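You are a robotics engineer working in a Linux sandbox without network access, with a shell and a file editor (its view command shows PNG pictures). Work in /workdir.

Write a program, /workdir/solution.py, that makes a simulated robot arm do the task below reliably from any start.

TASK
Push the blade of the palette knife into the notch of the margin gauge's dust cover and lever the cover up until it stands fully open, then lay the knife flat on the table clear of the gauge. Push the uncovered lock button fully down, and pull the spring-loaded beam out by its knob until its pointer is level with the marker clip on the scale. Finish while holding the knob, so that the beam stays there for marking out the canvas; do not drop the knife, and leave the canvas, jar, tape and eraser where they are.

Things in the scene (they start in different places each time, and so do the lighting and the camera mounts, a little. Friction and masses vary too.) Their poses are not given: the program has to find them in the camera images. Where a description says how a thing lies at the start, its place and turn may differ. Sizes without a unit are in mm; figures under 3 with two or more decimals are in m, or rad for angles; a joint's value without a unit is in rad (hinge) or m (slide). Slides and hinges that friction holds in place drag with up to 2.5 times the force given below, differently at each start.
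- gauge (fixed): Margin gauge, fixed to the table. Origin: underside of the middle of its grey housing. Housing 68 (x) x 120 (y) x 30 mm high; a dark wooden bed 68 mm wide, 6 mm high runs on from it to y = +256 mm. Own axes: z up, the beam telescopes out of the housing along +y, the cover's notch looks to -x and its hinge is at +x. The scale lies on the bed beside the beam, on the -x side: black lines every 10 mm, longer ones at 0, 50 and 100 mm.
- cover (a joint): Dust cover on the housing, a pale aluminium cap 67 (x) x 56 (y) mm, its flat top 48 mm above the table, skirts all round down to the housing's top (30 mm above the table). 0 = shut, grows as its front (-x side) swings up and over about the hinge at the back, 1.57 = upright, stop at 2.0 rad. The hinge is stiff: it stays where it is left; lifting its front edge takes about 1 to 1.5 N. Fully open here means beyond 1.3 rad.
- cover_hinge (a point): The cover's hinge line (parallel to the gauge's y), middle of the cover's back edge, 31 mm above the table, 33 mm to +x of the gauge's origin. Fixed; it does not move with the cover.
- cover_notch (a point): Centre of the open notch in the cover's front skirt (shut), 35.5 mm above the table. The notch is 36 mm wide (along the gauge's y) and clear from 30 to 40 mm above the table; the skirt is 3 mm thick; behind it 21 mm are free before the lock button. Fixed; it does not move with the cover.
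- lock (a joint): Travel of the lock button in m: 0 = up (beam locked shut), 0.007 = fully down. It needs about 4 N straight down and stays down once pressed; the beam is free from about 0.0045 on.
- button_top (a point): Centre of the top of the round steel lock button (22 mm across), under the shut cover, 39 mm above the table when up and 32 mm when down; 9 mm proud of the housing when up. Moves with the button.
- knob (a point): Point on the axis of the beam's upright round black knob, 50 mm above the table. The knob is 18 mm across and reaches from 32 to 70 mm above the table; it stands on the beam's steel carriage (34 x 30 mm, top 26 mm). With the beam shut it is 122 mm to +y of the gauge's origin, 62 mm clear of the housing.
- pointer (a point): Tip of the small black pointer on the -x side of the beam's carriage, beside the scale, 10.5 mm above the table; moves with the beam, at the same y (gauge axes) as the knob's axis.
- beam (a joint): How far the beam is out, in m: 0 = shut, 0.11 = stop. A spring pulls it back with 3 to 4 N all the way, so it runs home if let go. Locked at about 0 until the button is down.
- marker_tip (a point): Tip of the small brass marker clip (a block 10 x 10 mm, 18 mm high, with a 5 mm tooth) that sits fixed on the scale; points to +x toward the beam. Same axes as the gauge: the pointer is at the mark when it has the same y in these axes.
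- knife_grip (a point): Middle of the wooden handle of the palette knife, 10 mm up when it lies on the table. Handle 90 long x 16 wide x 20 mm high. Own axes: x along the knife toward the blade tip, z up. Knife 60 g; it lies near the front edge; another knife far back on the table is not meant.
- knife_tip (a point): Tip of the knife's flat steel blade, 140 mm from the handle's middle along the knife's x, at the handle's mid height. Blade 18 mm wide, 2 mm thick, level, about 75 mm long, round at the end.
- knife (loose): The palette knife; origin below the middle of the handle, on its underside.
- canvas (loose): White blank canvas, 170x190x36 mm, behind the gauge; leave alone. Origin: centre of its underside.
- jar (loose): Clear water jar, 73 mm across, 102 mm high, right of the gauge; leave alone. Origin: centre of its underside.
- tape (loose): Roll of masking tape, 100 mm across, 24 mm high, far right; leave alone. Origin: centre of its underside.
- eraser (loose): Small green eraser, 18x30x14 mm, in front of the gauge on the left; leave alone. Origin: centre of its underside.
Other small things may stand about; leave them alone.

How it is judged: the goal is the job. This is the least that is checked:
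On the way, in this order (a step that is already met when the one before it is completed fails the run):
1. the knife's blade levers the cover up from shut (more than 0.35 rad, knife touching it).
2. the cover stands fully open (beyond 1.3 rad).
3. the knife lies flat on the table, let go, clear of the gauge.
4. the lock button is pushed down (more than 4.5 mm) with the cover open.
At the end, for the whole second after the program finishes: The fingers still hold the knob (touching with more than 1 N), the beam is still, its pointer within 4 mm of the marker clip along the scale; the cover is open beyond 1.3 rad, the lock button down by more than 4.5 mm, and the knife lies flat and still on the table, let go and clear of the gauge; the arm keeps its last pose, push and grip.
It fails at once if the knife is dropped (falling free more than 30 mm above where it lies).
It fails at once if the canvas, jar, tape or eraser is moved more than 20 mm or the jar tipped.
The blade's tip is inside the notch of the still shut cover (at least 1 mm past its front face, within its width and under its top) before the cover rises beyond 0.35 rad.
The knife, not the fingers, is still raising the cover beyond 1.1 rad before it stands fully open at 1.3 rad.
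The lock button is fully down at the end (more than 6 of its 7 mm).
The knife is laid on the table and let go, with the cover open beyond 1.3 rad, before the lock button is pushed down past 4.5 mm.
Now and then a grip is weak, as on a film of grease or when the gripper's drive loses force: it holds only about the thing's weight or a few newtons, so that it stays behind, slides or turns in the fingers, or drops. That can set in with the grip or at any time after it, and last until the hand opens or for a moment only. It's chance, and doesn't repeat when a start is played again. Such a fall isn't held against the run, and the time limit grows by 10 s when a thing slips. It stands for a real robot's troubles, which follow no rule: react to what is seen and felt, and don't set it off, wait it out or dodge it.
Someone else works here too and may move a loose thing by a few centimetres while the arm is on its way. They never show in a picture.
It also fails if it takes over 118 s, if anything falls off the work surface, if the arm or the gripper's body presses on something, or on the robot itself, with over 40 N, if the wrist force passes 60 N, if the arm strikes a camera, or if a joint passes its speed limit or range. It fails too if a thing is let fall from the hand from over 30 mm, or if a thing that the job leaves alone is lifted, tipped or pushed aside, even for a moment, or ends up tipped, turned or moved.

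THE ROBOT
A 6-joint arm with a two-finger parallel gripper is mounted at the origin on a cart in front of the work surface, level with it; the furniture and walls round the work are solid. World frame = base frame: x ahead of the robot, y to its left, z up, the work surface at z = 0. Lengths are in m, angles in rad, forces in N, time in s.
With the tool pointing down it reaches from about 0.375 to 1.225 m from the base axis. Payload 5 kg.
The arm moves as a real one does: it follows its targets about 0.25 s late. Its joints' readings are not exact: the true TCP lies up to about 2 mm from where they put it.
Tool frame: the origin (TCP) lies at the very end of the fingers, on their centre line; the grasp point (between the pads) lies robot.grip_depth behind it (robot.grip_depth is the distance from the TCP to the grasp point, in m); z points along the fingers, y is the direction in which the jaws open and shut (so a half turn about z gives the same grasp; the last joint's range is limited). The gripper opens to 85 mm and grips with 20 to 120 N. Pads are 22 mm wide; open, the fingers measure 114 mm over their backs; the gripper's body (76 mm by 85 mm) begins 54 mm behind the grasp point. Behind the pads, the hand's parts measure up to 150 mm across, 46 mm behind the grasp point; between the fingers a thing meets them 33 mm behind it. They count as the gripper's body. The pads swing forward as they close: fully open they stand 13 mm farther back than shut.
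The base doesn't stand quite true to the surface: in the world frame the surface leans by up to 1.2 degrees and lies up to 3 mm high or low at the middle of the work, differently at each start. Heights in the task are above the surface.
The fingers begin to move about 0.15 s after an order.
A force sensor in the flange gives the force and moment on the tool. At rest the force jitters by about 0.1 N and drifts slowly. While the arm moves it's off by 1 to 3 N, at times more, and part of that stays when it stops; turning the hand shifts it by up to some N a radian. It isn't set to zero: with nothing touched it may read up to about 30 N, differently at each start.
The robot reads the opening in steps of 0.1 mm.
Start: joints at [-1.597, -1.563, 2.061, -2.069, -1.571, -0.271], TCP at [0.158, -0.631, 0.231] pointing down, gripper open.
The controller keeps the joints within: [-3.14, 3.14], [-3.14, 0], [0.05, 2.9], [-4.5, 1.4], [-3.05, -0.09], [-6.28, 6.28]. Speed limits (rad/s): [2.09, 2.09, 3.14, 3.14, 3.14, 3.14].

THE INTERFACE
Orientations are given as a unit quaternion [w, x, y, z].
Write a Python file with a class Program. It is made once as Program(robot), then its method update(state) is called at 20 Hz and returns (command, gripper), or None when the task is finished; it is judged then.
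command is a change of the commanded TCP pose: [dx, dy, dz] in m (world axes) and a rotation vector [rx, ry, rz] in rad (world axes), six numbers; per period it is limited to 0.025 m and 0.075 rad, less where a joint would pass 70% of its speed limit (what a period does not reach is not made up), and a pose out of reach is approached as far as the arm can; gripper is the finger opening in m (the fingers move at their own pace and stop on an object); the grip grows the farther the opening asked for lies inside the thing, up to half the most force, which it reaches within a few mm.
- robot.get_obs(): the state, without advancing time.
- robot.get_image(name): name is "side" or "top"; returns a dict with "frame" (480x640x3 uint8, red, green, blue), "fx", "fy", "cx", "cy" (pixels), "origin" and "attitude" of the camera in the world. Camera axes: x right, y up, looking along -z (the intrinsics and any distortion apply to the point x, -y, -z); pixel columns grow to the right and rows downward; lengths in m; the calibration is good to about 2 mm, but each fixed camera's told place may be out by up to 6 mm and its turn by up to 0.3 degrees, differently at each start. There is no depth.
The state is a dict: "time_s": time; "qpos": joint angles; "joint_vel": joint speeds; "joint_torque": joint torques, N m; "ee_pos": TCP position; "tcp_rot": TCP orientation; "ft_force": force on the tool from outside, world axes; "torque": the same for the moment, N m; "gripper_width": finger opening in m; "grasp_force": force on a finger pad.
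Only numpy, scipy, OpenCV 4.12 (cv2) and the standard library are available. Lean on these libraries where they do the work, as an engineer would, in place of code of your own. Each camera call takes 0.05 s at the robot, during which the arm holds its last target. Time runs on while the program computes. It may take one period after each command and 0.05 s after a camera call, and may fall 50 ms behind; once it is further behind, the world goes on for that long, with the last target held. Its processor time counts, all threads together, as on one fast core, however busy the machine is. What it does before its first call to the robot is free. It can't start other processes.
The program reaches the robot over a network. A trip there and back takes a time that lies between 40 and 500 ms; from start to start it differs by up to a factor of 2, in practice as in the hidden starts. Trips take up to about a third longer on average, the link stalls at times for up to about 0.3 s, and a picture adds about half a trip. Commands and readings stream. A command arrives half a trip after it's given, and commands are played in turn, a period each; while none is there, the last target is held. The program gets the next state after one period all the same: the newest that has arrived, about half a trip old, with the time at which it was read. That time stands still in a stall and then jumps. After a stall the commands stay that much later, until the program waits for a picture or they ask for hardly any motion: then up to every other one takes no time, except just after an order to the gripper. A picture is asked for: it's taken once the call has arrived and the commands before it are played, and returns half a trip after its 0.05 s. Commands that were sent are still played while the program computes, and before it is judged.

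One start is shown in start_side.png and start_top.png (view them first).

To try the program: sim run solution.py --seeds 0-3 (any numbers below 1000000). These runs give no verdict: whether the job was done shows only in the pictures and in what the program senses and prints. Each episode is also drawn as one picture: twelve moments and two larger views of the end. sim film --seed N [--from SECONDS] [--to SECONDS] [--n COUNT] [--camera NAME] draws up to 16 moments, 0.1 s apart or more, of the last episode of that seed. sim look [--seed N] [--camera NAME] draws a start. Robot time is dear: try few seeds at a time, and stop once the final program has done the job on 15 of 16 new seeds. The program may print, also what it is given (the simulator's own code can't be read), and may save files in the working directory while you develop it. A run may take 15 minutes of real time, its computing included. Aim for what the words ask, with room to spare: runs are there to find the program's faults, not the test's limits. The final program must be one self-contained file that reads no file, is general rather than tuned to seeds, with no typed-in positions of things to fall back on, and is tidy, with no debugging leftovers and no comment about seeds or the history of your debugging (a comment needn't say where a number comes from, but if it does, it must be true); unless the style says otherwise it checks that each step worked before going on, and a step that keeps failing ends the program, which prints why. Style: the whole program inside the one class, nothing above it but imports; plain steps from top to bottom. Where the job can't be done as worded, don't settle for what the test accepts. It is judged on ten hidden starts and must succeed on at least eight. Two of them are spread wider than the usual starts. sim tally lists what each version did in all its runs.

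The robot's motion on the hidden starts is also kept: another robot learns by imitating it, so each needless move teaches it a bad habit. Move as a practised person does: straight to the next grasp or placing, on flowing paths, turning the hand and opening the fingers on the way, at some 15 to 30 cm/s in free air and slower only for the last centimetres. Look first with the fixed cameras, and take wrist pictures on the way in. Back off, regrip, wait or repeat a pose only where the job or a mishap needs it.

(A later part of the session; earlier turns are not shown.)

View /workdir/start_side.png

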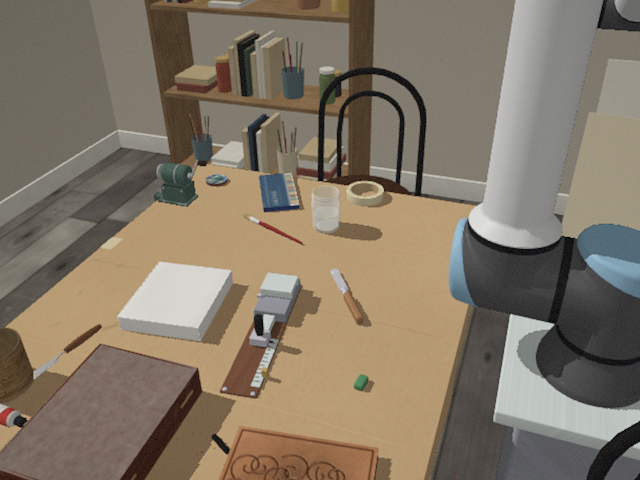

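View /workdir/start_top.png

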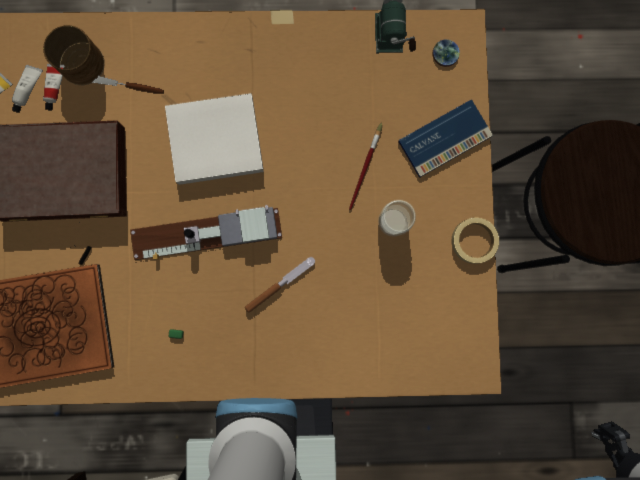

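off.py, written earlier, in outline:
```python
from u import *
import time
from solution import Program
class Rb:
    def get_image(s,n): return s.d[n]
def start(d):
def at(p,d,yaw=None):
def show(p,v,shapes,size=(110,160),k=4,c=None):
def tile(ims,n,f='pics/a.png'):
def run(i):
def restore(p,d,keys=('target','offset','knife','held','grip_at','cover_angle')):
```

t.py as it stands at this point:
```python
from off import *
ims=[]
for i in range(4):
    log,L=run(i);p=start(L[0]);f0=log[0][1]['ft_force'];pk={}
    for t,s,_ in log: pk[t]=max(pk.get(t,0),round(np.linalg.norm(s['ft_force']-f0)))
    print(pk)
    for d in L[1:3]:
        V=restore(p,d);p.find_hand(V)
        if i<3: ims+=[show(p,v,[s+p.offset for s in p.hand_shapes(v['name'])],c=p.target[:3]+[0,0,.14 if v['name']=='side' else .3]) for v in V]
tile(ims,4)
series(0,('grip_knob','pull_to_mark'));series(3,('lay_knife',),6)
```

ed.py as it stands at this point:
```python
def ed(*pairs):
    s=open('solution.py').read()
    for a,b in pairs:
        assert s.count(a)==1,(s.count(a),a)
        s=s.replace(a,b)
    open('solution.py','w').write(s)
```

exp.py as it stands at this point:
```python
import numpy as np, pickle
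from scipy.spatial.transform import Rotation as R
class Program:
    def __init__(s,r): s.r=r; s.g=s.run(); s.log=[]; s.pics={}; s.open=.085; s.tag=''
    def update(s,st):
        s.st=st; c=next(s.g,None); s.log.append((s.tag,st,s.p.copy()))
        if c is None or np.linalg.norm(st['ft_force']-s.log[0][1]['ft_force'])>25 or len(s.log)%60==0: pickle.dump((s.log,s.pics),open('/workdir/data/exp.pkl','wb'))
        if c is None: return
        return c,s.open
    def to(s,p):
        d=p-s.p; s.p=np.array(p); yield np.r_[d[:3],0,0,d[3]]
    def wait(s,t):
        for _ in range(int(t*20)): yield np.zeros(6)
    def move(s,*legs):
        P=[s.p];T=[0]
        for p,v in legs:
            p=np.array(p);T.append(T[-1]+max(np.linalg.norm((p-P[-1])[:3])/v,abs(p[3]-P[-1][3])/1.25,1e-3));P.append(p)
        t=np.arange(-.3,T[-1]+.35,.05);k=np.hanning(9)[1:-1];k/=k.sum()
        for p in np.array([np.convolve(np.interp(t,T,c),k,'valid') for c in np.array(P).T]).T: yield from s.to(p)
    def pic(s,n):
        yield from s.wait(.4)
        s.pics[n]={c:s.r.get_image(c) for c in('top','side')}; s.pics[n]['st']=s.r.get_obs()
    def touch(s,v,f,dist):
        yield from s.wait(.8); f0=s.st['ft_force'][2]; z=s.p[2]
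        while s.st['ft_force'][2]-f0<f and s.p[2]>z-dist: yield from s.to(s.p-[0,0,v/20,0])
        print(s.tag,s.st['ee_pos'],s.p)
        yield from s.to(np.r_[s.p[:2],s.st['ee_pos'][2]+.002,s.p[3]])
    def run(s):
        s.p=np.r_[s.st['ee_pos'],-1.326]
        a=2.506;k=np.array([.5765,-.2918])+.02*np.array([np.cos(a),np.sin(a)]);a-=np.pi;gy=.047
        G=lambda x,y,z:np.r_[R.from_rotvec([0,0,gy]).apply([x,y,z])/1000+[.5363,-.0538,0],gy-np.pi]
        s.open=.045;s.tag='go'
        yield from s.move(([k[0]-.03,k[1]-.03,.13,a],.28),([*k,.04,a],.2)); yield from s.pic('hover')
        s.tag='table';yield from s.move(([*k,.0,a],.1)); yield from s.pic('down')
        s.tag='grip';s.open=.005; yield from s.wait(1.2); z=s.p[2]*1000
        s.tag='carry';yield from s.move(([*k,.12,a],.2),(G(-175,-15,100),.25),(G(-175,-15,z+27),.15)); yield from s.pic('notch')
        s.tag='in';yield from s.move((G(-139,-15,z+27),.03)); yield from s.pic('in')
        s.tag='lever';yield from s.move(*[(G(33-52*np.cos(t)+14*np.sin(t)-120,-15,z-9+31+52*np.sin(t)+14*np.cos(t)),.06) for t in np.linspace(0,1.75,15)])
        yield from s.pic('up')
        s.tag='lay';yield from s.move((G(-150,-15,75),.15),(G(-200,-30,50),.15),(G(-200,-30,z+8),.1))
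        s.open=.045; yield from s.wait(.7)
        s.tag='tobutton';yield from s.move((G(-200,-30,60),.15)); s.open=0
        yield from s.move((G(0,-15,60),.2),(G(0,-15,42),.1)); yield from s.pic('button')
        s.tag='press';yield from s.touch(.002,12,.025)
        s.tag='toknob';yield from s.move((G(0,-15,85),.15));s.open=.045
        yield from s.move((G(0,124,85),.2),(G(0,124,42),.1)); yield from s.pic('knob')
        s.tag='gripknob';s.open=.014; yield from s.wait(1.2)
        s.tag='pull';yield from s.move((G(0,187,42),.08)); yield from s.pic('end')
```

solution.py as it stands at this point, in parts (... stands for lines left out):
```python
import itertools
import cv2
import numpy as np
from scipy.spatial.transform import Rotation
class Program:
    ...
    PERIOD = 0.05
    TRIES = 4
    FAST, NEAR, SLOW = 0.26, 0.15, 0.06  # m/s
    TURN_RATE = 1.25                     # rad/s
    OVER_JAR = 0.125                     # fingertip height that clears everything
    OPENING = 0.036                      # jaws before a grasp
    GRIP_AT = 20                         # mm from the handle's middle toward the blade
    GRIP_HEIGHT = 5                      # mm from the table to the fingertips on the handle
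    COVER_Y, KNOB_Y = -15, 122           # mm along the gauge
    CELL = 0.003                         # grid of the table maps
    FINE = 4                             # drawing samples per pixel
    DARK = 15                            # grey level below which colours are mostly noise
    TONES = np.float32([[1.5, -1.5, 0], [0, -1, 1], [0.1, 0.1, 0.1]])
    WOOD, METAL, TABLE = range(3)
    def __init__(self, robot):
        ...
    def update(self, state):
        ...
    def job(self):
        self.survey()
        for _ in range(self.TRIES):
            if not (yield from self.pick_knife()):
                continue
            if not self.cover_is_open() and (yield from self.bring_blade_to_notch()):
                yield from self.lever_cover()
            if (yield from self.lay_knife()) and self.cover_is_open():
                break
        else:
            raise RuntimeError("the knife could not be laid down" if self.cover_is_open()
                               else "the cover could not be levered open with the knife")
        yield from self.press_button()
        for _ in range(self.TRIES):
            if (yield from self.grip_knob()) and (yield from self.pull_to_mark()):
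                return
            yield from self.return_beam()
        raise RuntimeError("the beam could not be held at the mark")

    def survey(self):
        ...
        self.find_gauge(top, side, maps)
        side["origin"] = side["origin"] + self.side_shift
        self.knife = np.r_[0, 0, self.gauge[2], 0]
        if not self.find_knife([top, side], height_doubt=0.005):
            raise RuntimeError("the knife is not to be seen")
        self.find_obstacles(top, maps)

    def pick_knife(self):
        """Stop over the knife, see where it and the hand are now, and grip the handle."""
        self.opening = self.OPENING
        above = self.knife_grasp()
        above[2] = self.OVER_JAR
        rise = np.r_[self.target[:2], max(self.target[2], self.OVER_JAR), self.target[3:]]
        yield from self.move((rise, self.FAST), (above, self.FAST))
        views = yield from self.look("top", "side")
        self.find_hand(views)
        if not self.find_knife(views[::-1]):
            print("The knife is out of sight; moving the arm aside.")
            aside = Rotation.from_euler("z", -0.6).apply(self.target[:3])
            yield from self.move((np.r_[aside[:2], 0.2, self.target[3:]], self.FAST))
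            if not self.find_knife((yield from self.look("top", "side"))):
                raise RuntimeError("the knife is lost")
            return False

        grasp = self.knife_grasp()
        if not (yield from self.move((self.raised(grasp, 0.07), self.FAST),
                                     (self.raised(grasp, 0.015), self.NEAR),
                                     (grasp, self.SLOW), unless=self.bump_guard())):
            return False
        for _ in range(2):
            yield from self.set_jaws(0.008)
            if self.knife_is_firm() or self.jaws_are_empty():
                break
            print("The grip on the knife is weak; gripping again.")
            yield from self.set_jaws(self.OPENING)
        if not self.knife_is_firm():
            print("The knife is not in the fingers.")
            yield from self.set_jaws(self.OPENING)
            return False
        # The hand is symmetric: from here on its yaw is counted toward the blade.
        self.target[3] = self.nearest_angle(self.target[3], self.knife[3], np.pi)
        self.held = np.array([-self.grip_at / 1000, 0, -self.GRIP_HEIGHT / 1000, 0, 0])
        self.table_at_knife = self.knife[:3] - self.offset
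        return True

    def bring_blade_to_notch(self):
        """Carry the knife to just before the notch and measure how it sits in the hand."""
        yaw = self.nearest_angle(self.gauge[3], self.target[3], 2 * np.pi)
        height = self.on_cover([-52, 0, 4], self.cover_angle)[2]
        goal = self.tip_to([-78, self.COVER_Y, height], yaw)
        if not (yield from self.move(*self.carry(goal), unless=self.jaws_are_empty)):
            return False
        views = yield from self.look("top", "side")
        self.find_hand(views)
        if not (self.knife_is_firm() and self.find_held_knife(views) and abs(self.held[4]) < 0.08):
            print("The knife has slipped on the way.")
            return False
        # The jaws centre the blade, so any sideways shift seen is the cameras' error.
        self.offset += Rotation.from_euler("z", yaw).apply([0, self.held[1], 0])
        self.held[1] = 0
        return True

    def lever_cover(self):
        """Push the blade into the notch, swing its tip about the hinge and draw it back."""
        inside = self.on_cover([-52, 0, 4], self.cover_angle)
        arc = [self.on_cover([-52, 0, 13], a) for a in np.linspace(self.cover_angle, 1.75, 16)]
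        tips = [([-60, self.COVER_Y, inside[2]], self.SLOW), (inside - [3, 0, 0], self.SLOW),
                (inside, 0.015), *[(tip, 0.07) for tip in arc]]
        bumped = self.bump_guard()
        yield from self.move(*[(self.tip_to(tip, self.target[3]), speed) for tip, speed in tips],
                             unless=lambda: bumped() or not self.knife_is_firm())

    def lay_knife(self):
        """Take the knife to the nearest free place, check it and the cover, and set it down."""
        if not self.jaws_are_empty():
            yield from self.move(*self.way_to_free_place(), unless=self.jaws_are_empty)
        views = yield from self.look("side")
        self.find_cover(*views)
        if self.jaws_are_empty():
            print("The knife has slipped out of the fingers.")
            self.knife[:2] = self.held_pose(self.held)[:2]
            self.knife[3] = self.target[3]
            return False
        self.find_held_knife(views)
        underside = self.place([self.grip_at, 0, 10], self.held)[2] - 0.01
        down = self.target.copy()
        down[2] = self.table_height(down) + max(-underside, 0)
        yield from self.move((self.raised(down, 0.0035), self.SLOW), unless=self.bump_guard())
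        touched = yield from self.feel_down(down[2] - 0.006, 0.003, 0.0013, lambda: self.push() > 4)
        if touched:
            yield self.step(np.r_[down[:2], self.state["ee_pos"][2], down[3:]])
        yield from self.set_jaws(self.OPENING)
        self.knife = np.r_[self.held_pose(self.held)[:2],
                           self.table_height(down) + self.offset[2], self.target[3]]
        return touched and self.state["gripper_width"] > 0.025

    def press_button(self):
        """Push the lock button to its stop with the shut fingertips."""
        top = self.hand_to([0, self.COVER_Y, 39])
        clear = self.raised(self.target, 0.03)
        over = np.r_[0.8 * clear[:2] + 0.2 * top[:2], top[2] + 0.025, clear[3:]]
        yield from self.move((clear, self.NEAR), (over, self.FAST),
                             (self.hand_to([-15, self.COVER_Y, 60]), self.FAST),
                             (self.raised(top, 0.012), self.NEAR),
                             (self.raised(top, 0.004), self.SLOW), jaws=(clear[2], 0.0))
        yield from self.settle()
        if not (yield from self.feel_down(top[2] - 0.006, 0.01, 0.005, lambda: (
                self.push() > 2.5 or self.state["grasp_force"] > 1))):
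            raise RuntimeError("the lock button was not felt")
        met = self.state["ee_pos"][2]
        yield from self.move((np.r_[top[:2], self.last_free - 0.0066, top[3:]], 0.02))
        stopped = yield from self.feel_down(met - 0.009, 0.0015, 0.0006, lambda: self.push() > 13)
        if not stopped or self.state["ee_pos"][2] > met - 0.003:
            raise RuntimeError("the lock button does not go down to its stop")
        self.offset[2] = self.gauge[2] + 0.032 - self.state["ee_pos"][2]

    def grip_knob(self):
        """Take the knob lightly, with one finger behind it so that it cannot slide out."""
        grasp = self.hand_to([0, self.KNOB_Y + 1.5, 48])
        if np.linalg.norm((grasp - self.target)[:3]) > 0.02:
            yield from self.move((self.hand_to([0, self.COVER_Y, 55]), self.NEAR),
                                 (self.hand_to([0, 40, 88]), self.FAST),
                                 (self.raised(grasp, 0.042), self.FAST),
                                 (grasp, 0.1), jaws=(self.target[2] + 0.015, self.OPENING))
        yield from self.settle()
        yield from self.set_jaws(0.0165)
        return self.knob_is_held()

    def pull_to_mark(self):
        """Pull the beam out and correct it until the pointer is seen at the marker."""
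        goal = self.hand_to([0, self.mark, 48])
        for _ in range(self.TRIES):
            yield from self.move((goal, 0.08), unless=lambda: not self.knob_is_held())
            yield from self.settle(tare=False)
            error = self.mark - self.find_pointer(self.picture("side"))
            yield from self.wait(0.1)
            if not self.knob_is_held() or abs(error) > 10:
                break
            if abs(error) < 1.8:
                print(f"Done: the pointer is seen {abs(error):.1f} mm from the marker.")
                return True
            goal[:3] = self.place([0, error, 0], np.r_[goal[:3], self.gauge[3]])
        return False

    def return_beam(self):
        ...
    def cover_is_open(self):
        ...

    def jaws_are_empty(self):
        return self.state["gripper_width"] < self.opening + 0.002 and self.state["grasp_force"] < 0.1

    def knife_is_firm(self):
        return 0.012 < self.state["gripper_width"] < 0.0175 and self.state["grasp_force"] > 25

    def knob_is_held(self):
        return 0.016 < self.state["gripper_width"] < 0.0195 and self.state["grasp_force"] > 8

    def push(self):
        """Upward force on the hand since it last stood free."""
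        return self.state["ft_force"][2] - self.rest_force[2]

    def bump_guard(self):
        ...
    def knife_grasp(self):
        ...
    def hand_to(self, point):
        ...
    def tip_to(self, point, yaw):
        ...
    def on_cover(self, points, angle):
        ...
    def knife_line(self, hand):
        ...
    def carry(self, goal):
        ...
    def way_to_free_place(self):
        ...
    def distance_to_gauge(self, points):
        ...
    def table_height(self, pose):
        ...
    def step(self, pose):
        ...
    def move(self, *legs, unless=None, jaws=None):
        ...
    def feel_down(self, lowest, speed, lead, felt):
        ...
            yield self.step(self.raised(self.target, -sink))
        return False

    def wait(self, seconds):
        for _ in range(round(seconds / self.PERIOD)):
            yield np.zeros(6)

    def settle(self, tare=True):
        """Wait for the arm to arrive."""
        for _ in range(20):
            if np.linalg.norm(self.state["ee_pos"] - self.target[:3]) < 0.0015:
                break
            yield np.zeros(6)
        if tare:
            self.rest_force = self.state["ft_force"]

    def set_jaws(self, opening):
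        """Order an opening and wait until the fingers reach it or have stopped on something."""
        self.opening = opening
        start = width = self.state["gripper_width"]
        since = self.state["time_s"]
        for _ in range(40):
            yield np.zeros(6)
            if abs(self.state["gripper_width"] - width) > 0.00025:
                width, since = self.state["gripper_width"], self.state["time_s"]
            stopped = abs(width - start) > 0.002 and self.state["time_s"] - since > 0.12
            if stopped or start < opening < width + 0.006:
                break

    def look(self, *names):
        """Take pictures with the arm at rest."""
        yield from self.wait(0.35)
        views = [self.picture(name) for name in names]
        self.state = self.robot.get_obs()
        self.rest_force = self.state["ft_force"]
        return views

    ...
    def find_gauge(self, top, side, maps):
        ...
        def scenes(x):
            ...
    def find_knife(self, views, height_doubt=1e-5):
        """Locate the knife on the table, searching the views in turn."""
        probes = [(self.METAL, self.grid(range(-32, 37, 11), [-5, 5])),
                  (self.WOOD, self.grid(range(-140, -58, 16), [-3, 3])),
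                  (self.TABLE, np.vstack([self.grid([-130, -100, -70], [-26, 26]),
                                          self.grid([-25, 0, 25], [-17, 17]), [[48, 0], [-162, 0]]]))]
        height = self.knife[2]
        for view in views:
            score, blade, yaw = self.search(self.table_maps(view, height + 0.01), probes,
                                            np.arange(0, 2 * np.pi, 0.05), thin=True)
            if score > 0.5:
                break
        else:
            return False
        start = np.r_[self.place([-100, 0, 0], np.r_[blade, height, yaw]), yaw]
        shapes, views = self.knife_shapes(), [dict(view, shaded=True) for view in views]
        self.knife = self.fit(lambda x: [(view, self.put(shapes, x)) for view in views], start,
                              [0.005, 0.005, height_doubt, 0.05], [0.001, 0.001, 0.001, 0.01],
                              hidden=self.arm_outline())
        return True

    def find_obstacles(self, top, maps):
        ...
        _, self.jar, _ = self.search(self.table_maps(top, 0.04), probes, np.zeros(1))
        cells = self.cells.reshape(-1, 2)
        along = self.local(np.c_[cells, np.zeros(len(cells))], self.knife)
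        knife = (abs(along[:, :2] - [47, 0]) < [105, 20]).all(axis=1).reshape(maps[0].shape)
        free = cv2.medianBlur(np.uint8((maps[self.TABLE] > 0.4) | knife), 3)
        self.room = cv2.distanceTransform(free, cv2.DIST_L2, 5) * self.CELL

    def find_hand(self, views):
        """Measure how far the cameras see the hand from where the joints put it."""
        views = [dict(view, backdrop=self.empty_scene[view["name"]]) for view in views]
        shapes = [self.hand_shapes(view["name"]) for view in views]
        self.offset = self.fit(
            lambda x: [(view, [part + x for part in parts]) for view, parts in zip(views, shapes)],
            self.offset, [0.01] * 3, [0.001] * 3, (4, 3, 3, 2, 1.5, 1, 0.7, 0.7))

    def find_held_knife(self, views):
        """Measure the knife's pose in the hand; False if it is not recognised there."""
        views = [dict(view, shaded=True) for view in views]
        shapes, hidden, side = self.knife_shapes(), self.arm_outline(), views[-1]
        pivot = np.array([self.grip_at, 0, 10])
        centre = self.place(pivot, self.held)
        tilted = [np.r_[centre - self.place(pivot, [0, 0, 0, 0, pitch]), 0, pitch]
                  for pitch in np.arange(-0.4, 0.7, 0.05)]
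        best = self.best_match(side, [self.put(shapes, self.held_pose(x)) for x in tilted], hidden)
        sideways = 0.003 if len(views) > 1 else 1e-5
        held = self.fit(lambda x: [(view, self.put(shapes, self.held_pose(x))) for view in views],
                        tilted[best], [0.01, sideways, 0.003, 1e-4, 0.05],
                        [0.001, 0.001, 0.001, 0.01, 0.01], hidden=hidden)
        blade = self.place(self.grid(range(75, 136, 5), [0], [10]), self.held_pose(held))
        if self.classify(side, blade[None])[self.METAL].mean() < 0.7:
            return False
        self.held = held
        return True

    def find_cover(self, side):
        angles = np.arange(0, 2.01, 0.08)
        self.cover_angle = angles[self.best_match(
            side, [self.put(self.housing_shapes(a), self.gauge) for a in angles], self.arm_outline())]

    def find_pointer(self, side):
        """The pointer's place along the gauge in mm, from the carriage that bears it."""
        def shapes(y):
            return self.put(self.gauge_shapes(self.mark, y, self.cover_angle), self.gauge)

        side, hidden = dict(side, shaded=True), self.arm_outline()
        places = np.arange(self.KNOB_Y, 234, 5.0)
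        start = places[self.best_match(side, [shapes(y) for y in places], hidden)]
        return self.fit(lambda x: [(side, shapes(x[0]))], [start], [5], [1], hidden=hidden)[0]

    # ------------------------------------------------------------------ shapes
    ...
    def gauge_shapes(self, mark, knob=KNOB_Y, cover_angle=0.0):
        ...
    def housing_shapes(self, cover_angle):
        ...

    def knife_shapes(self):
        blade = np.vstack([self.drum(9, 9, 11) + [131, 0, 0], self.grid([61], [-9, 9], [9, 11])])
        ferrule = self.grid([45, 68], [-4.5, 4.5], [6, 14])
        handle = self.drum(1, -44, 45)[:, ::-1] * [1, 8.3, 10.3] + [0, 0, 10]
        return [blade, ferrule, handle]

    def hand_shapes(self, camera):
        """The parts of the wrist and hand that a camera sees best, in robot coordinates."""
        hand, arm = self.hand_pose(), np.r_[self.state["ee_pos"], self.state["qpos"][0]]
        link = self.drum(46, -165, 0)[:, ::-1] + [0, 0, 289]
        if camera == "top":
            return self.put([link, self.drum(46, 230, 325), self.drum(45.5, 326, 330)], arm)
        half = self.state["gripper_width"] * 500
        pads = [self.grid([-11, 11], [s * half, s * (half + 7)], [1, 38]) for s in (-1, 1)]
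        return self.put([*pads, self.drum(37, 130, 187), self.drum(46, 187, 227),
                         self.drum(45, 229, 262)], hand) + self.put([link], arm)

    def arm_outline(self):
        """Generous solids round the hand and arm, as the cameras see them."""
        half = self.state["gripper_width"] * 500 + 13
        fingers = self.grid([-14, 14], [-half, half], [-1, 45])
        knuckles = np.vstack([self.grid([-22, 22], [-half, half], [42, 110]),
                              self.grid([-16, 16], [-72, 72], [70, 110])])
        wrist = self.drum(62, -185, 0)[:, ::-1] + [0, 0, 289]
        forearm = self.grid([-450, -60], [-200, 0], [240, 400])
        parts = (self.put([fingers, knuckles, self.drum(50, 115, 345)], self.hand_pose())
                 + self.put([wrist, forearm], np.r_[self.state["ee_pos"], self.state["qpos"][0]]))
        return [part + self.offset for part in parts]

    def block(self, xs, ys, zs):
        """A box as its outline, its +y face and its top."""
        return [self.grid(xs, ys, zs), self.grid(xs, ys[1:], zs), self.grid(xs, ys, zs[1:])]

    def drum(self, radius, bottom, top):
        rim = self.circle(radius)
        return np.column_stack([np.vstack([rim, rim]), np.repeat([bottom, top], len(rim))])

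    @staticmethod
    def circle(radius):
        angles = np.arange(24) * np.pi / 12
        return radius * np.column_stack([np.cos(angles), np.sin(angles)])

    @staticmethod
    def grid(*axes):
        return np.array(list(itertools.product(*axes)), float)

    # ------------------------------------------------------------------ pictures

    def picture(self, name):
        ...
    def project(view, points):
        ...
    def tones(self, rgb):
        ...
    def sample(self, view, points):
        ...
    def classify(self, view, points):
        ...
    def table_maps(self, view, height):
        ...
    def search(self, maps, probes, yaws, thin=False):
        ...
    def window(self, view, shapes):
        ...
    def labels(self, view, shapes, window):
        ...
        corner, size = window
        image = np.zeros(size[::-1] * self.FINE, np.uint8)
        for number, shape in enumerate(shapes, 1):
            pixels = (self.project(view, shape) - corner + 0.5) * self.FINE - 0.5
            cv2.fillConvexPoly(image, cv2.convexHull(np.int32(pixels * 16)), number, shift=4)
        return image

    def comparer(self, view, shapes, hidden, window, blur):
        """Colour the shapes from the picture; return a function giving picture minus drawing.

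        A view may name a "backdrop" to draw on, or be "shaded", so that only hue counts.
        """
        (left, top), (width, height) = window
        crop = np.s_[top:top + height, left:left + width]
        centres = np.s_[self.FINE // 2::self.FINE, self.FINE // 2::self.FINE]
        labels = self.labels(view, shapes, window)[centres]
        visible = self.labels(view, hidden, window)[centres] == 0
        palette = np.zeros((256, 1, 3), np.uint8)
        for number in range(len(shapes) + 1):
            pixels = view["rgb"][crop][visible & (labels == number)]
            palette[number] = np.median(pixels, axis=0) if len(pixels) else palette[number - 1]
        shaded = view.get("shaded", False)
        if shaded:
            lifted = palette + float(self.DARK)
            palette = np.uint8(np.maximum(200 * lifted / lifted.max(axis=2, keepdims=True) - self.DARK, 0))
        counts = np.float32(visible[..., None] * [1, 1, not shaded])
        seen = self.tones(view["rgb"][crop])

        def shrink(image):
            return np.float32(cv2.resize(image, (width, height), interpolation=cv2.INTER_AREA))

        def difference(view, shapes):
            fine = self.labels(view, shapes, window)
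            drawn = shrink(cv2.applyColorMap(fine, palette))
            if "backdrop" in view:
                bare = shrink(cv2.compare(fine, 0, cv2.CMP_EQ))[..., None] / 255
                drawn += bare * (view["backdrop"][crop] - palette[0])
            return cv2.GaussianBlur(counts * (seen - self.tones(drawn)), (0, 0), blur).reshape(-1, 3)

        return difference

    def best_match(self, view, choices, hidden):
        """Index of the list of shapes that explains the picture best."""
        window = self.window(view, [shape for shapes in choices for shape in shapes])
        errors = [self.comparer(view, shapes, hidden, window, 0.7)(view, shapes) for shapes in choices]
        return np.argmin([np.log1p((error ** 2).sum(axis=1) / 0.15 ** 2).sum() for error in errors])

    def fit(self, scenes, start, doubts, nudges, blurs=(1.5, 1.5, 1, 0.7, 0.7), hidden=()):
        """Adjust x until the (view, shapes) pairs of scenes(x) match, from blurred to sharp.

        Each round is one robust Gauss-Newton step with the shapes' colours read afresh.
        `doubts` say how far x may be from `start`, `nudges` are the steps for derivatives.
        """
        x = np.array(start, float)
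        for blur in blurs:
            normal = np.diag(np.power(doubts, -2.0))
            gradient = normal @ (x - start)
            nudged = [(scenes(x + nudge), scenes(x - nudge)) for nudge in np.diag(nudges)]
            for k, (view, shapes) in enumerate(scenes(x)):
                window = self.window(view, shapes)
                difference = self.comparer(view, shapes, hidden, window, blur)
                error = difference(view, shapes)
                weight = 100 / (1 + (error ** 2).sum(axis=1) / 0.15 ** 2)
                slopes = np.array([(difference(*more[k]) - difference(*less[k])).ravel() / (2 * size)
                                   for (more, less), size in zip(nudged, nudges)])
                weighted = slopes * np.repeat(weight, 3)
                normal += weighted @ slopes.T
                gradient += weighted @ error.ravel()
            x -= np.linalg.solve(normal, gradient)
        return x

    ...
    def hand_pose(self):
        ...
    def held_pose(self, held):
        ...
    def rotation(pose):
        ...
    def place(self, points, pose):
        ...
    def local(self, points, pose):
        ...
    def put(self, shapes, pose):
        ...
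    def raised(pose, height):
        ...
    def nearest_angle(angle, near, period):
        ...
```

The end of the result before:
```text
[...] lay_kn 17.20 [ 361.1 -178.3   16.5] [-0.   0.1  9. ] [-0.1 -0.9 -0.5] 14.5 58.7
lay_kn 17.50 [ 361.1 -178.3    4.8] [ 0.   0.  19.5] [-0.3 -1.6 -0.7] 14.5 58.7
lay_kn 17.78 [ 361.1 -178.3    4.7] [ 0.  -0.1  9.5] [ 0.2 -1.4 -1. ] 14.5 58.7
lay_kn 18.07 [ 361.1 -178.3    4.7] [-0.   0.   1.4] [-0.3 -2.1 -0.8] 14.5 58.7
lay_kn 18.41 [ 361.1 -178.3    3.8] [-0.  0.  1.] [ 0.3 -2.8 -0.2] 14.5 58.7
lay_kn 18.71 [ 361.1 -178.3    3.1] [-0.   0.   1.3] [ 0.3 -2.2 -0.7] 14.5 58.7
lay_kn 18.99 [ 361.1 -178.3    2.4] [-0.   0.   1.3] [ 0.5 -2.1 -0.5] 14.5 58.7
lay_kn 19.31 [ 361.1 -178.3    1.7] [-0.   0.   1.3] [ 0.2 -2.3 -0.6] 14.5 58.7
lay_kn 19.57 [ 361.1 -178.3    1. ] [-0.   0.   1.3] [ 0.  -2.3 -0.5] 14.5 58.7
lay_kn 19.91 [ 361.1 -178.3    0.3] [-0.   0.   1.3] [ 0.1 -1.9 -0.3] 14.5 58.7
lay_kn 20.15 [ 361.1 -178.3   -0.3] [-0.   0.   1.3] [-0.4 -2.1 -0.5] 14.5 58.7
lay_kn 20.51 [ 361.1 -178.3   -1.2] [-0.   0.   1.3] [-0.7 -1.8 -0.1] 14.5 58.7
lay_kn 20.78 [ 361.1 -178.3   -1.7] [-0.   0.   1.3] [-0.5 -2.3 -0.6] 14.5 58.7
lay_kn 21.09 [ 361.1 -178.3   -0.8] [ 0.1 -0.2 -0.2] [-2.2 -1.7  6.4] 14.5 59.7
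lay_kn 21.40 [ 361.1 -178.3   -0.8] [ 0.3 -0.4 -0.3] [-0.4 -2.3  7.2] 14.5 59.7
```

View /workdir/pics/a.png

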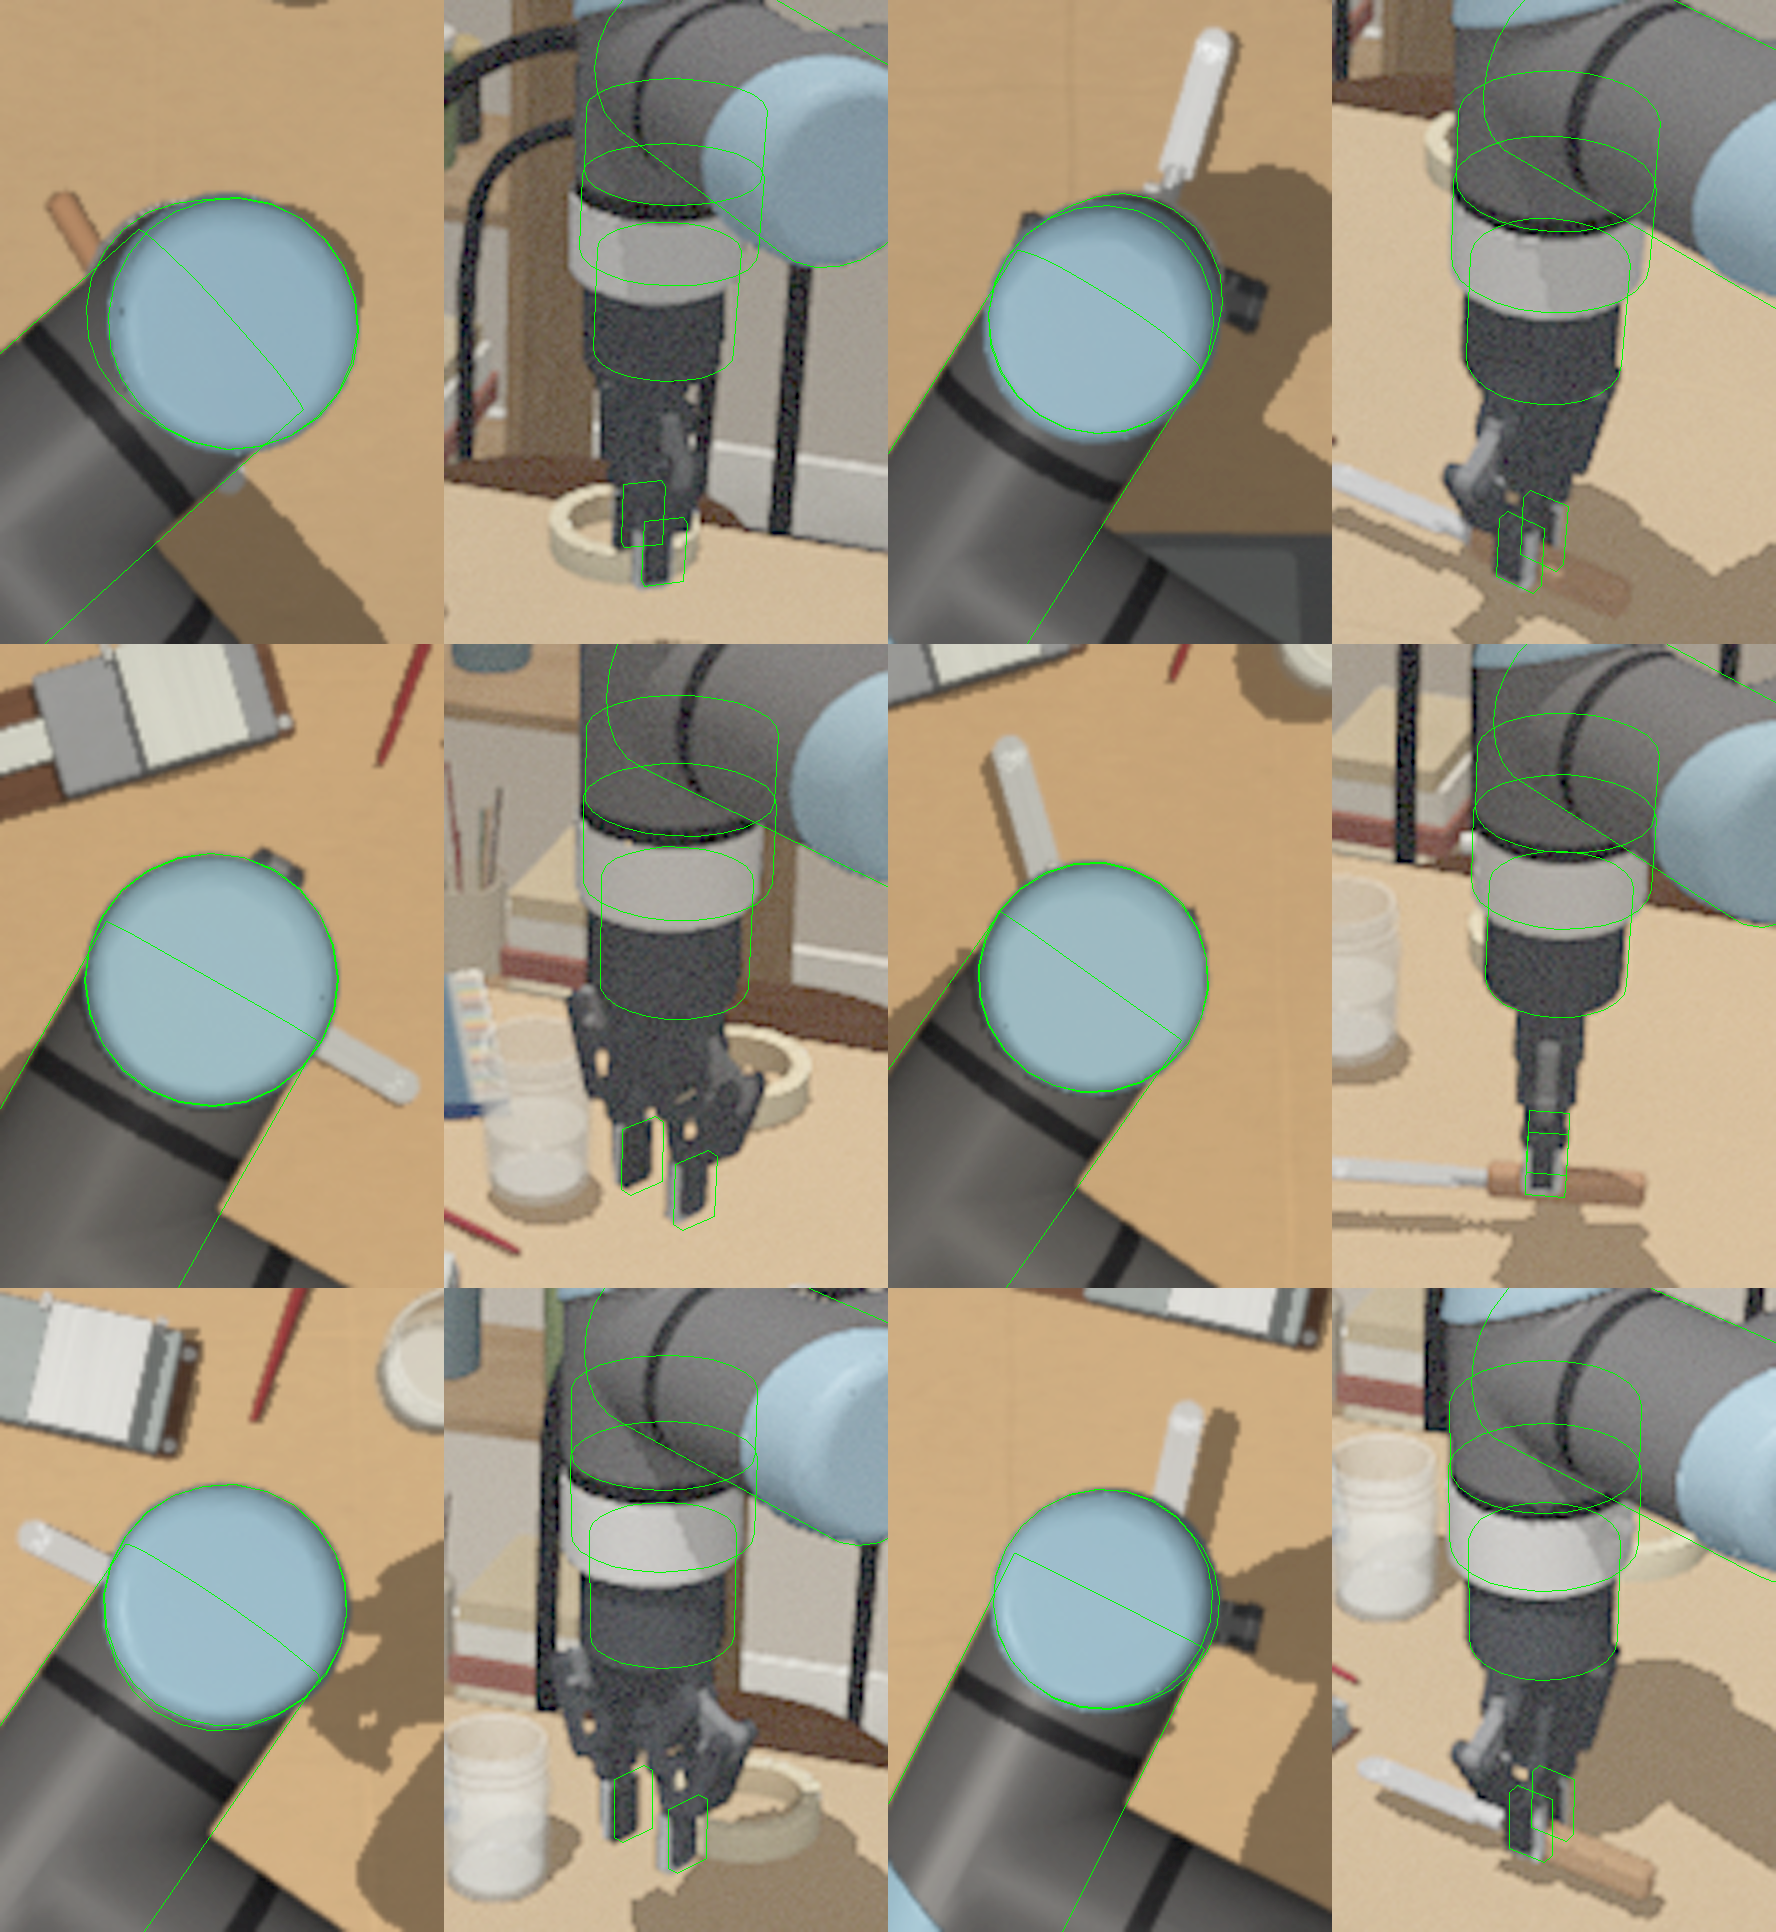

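```bash
cd /workdir; cat > t.py <<'E'
from off import *
series(1,('pick_knife',),3) if 0 else None
log,_=run(1);f0=log[0][1]['ft_force'];j=[t for t,_,_ in log].index('bring_blade_to_notch')
for t,s,p in log[j-14:j+14:2]: print((s['ee_pos']*1e3).round(1),(s['ft_force']-f0).round(1),s['gripper_width'],s['grasp_force'])
items=[]
for i in range(4):
    log,L=run(i);p=start(L[0]);V=restore(p,L[2]);items.append((p,V))
_,pics=pickle.load(open('data/exp.pkl','rb'))
for n in('hover','down','notch','up','button','knob'):
    p=start(load(3));items.append((p,at(p,pics[n])))
for p,V in items:
    p.find_hand(V);V=[dict(v,backdrop=p.empty_scene[v['name']]) for v in V]
    arm=np.r_[p.state['ee_pos']+p.offset,p.state['qpos'][0]];H=p.arm_outline()
    link=lambda r,a,b:p.drum(r,a,b)[:,::-1]+[0,0,289]
    a=p.fit(lambda x:[(V[0],p.put([link(x[3],-70,0)+[0,x[1],0],p.drum(x[4],200,322)+[x[0],x[1],0],p.drum(x[2],324,332)+[x[0],x[1],0]],arm))],[0,0,45.5,46,46],[3]*5,[1]*5,(2,1,1,.7,.7,.7),p.put([link(60,-120,-62)],arm))
    b=p.fit(lambda x:[(V[1],p.put([p.drum(x[2],130,187),p.drum(x[3],187,227),p.drum(x[4],x[5],262)],arm+[x[0]/1e3,0,x[1]/1e3,0]))],[0,0,37,46,45,229],[3]*6,[1]*6,(2,1,1,.7,.7,.7),p.put([link(52,-185,-30),p.drum(55,255,300),p.drum(46,60,90)],arm))
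    print(a.round(1),b.round(1))
E
OMP_NUM_THREADS=1 python3 t.py
```

```text
[ 528.3 -111.2   40.9] [-3.8  0.2 -0.4] 0.036062 0.0
[ 528.3 -111.2   30.6] [-2.6 -1.  -0.2] 0.036062 0.0
[ 528.2 -111.1   22. ] [-3.3  0.3  1. ] 0.036062 0.0
[ 528.1 -111.1   17. ] [-2.6 -0.2 -0.3] 0.036062 0.0
[ 528.1 -111.    13.1] [-3.2 -0.3  0.3] 0.030076 0.0
[ 528.1 -111.1   11.9] [-3.2 -0.8  0.3] 0.017666 0.0
[ 528.9 -111.5   11.8] [-10.4   3.1  29.5] 0.014016 61.35843336582184
[ 529.1 -111.6   11.7] [-11.1   3.8  33.6] 0.014016 61.87336206436157
[ 529.2 -111.7   11.7] [-11.4   3.8  35.9] 0.014016 62.108829617500305
[ 529.3 -111.7   11.7] [-11.9   4.   37.5] 0.014016 62.28068947792053
[ 529.3 -111.7   11.7] [-12.5   4.5  38.8] 0.014016 62.46610879898071
[ 529.3 -111.7   11.7] [-12.5   4.4  39.1] 0.014016 62.49921977519989
[ 529.2 -111.7   11.8] [-4.9  1.1 21.6] 0.014016 60.36393105983734
[ 528.3 -111.2   12.7] [-3.2 -0.1 -1.4] 0.014016 58.48541557788849
[-2.8 -0.4 44.4 45.4 48.4] [  2.3  -4.7  37.   44.5  44.6 228.4]
[-0.4  0.  43.1 44.7 47. ] [  1.6  -5.3  36.   44.9  45.2 227.1]
[-1.1 -0.3 44.6 44.9 47.9] [  1.8  -4.3  36.7  44.9  43.8 226.5]
[-0.9  0.7 44.2 47.9 48.3] [  0.3  -4.4  36.7  45.   44.3 226.9]
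[ 0.7  0.1 44.2 47.4 47. ] [  0.6  -6.5  37.7  44.3  44.4 228.9]
[ 0.7  0.2 44.1 47.1 47. ] [  0.2  -6.5  37.   44.3  44.5 228.7]
[-1.   0.5 44.4 45.6 48.4] [  0.3  -4.9  36.7  44.9  44.  226.7]
[ 0.1  0.4 41.6 44.8 47.5] [  1.9  -4.4  36.6  45.4  45.1 227.3]
[-0.7  0.2 43.1 45.5 47.4] [  2.   -4.4  36.8  45.1  44.2 226.7]
[-1.7  0.5 44.6 45.3 48.7] [  2.   -5.2  36.8  45.5  44.5 226.6]
```

```bash
cd /workdir; python3 - <<'E'
from ed import ed
s=open('solution.py').read()
cut=lambda a,b:s[s.index(a):s.index(b)]
ed((cut('    def find_hand(','    def find_held_knife('),'''    def find_hand(self, top, side):
        """Measure how far the cameras see the wrist from where the joints put it.

        The top camera sees the wrist's blue cap, the side camera its pale flange ring.
        """
        top = dict(top, backdrop=self.empty_scene["top"], shaded=True)
        side = dict(side, backdrop=self.empty_scene["side"])
        cap = [self.wrist_link(45.5, -110, 0), self.drum(47, 200, 318), self.drum(45, 320, 331)]
        ring = [self.drum(36.7, 135, 183), self.drum(45, 183, 223), self.drum(44.5, 223, 262)]
        clutter = [self.wrist_link(54, -185, -45), self.drum(55, 260, 300)]

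        def at(shapes, offset):
            return self.put(shapes, np.r_[self.state["ee_pos"] + offset, self.state["qpos"][0]])

        offset = self.fit(lambda x: [(top, at(cap, [*x, self.offset[2]]))], self.offset[:2],
                          [0.01] * 2, [0.001] * 2, (6, 6, 4, 3, 2))
        offsets = self.grid(offset[:1], offset[1:], np.arange(-0.021, 0.022, 0.003))
        offset = offsets[self.best_match(side, [at(ring, x) for x in offsets], at(clutter, self.offset))]
        self.offset = self.fit(lambda x: [(top, at(cap, x)), (dict(side, hidden=at(clutter, offset)), at(ring, x))],
                               offset, [0.01] * 3, [0.001] * 3, (2, 1.5, 1, 0.7))

'''),
(cut('    def hand_shapes(','    def arm_outline('),'''    def wrist_link(self, radius, start, end):
        """The level tube behind the wrist, from the fingertips, with x along the arm."""
        return self.drum(radius, start, end)[:, ::-1] + [0, 0, 289]

'''),
("self.drum(62, -185, 0)[:, ::-1] + [0, 0, 289]","self.wrist_link(62, -185, 0)"),
("        self.find_hand(views)\n        if not self.find_knife","        self.find_hand(*views)\n        if not self.find_knife"),
("        self.find_hand(views)\n","        self.find_hand(*views)\n"),
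(cut("        # The jaws centre the blade","    def lever_cover"),'''        # The jaws centre the blade, so a sideways shift is an error along the side camera's view.
        sight = self.local(views[1]["origin"], self.target)
        error = sight * self.held[1] / sight[1]
        self.offset += self.rotation(self.target).apply(error)
        self.held[:3] -= error
        return True

'''),
("""        yield from self.wait(0.35)
        views""","""        yield from self.settle(0.004)
        views"""),
(cut("    def settle(","    def set_jaws"),'''    def settle(self, within):
        """Wait until the arm is reported this near its target."""
        for _ in range(30):
            if np.linalg.norm(self.state["ee_pos"] - self.target[:3]) < within:
                break
            yield np.zeros(6)
        self.rest_force = self.state["ft_force"]

'''),
("""jaws=(clear[2], 0.0))
        yield from self.settle()""","""jaws=(clear[2], 0.0))
        yield from self.settle(0.002)"""),
("""        yield from self.settle()
        yield from self.set_jaws(0.0165)
        return self.knob_is_held()""","""        yield from self.settle(0.006)
        yield from self.set_jaws(0.0175)
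        return self.knob_is_between()"""),
("""unless=lambda: not self.knob_is_held())
            yield from self.settle(tare=False)
            error = self.mark - self.find_pointer(self.picture("side"))
            yield from self.wait(0.1)
            if not self.knob_is_held() or abs(error) > 10:""","""unless=lambda: not self.knob_is_between())
            yield from self.settle(0.004)
            self.opening = 0.0165
            yield from self.wait(0.2)
            error = self.mark - self.find_pointer(self.picture("side"))
            yield from self.wait(0.1)
            if not self.knob_is_between() or self.state["grasp_force"] < 8 or abs(error) > 10:"""),
('''    def knob_is_held(self):
        return 0.016 < self.state["gripper_width"] < 0.0195 and self.state["grasp_force"] > 8''','''    def knob_is_between(self):
        return 0.016 < self.state["gripper_width"] < 0.021 and self.state["grasp_force"] > 0.5'''),
("""        for _ in range(2):
            yield from self.set_jaws(0.008)
""","""        yield from self.settle(0.005)
        yield self.step(self.raised(grasp, 0.001))  # makes up for the pads swinging forward
        for _ in range(2):
            yield from self.set_jaws(0.008)
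"""),
("down[2] - 0.006, 0.003, 0.0013,","down[2] - 0.007, 0.005, 0.0022,"),("self.raised(down, 0.0035)","self.raised(down, 0.004)"),
("1.75, 16","1.8, 16"),
# views carry their hidden solids
("def comparer(self, view, shapes, hidden, window, blur)","def comparer(self, view, shapes, window, blur)"),
("self.labels(view, hidden, window)[centres]",'self.labels(view, view.get("hidden", []), window)[centres]'),
('''A view may name a "backdrop" to draw on, or be "shaded", so that only hue counts.''','''A view may name a "backdrop" to draw on and "hidden" shapes to leave out, and may be
        "shaded", so that only hue counts.'''),
("def best_match(self, view, choices, hidden)","def best_match(self, view, choices)"),
("shapes, hidden, window, 0.7","shapes, window, 0.7"),("self.comparer(view, shapes, hidden, window, blur)","self.comparer(view, shapes, window, blur)"),
(", hidden=()):","):"),
("[dict(view, shaded=True) for view in views]\n        self.knife","[self.under_arm(view) for view in views]\n        self.knife"),
(",\n                              hidden=self.arm_outline())",")"),
("""[dict(view, shaded=True) for view in views]
        shapes, hidden, side = self.knife_shapes(), self.arm_outline(), views[-1]""","""[self.under_arm(view) for view in views]
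        shapes, side = self.knife_shapes(), views[-1]"""),
("for x in tilted], hidden)","for x in tilted])"),("0.01, 0.01], hidden=hidden)","0.01, 0.01])"),
("""self.best_match(
            side, [self.put(self.housing_shapes(a), self.gauge) for a in angles], self.arm_outline())]""","""self.best_match(dict(side, hidden=self.arm_outline()), choices)]"""),
("        self.cover_angle = angles[","        choices = [self.put(self.housing_shapes(angle), self.gauge) for angle in angles]\n        self.cover_angle = angles["),
("side, hidden = dict(side, shaded=True), self.arm_outline()","side = self.under_arm(side)"),
("for y in places], hidden)","for y in places])"),("[1], hidden=hidden)","[1])"),
("    @staticmethod\n    def project","    def under_arm(self, view):\n        return dict(view, shaded=True, hidden=self.arm_outline())\n\n    @staticmethod\n    def project"),
("""        offset = offsets[self.best_match(side, [at(ring, x) for x in offsets], at(clutter, self.offset))]
        self.offset = self.fit(lambda x: [(top, at(cap, x)), (dict(side, hidden=at(clutter, offset)), at(ring, x))],""","""        side["hidden"] = at(clutter, offsets.mean(axis=0))
        offset = offsets[self.best_match(side, [at(ring, x) for x in offsets])]
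        side["hidden"] = at(clutter, offset)
        self.offset = self.fit(lambda x: [(top, at(cap, x)), (side, at(ring, x))],"""),
)
E
cat > t.py <<'E'
from off import *
for i in range(4):
    log,L=run(i);p=start(L[0])
    for d in L[1:3]:
        V=restore(p,d);o=[]
        for e in ([0,0,0],[.008,.008,0],[-.008,-.008,0]):
            p.offset=np.array(e,float);t=time.process_time();p.find_hand(*V);o.append(p.offset*1e3)
        print(i,*np.round(o,1),time.process_time()-t)
    p.find_held_knife(V);print('   ',p.held*1e3)
_,pics=pickle.load(open('data/exp.pkl','rb'));p=start(load(3))
for n in pics: p.find_hand(*at(p,pics[n]));print(n,p.offset*1e3)
E
OMP_NUM_THREADS=1 python3 t.py
```

```text
0 [  0.5  -1.6 -11.7] [  0.5  -1.6 -11.7] [  0.5  -1.6 -11.4] 0.12052134599999997
0 [  0.5   3.4 -10.4] [  0.5   3.4 -10.3] [  0.5   3.4 -10.3] 0.11059375199999999
    [-8.2188 -0.2889 -2.711   0.002   6.8338]
1 [-6.8  4.7  0.8] [-6.8  4.7  0.7] [-6.8  4.7  0.8] 0.1147509040000001
1 [-4.5  8.1  3.7] [-4.5  8.1  3.7] [-4.5  8.1  3.7] 0.10801054200000015
    [-11.9084   0.3417  -7.7672  -0.0012 -16.1613]
2 [ 1.4 -0.3 -9. ] [ 1.4 -0.3 -9. ] [ 1.4 -0.3 -9. ] 0.11754712600000028
2 [ 3.8  2.5 -9. ] [ 3.8  2.5 -9. ] [ 3.8  2.5 -8.9] 0.11581965499999969
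    [-21.1593   0.2846  -5.821    0.004  -19.8352]
3 [-2.9 -3.9  1.8] [-2.9 -3.8  1.9] [-2.9 -3.9  1.8] 0.1194358160000002
3 [-0.9 -3.2  0.2] [ 1.9 -5.4 -1.6] [-1.  -3.1  0.3] 0.1171833650000007
    [-8.8252 -1.3487 -4.3889  0.0059  4.6825]
hover [-1.0893 -2.437   2.1513]
down [-0.897  -2.0549  2.2071]
notch [-0.5193 -3.2486  0.373 ]
in [-0.4888 -3.4036  0.4142]
up [-2.2947 -2.1544  1.1331]
button [-1.6068 -2.5047  0.6624]
knob [-1.323  -2.8443 -0.7159]
end [-1.7316 -3.8996 -1.4017]
```

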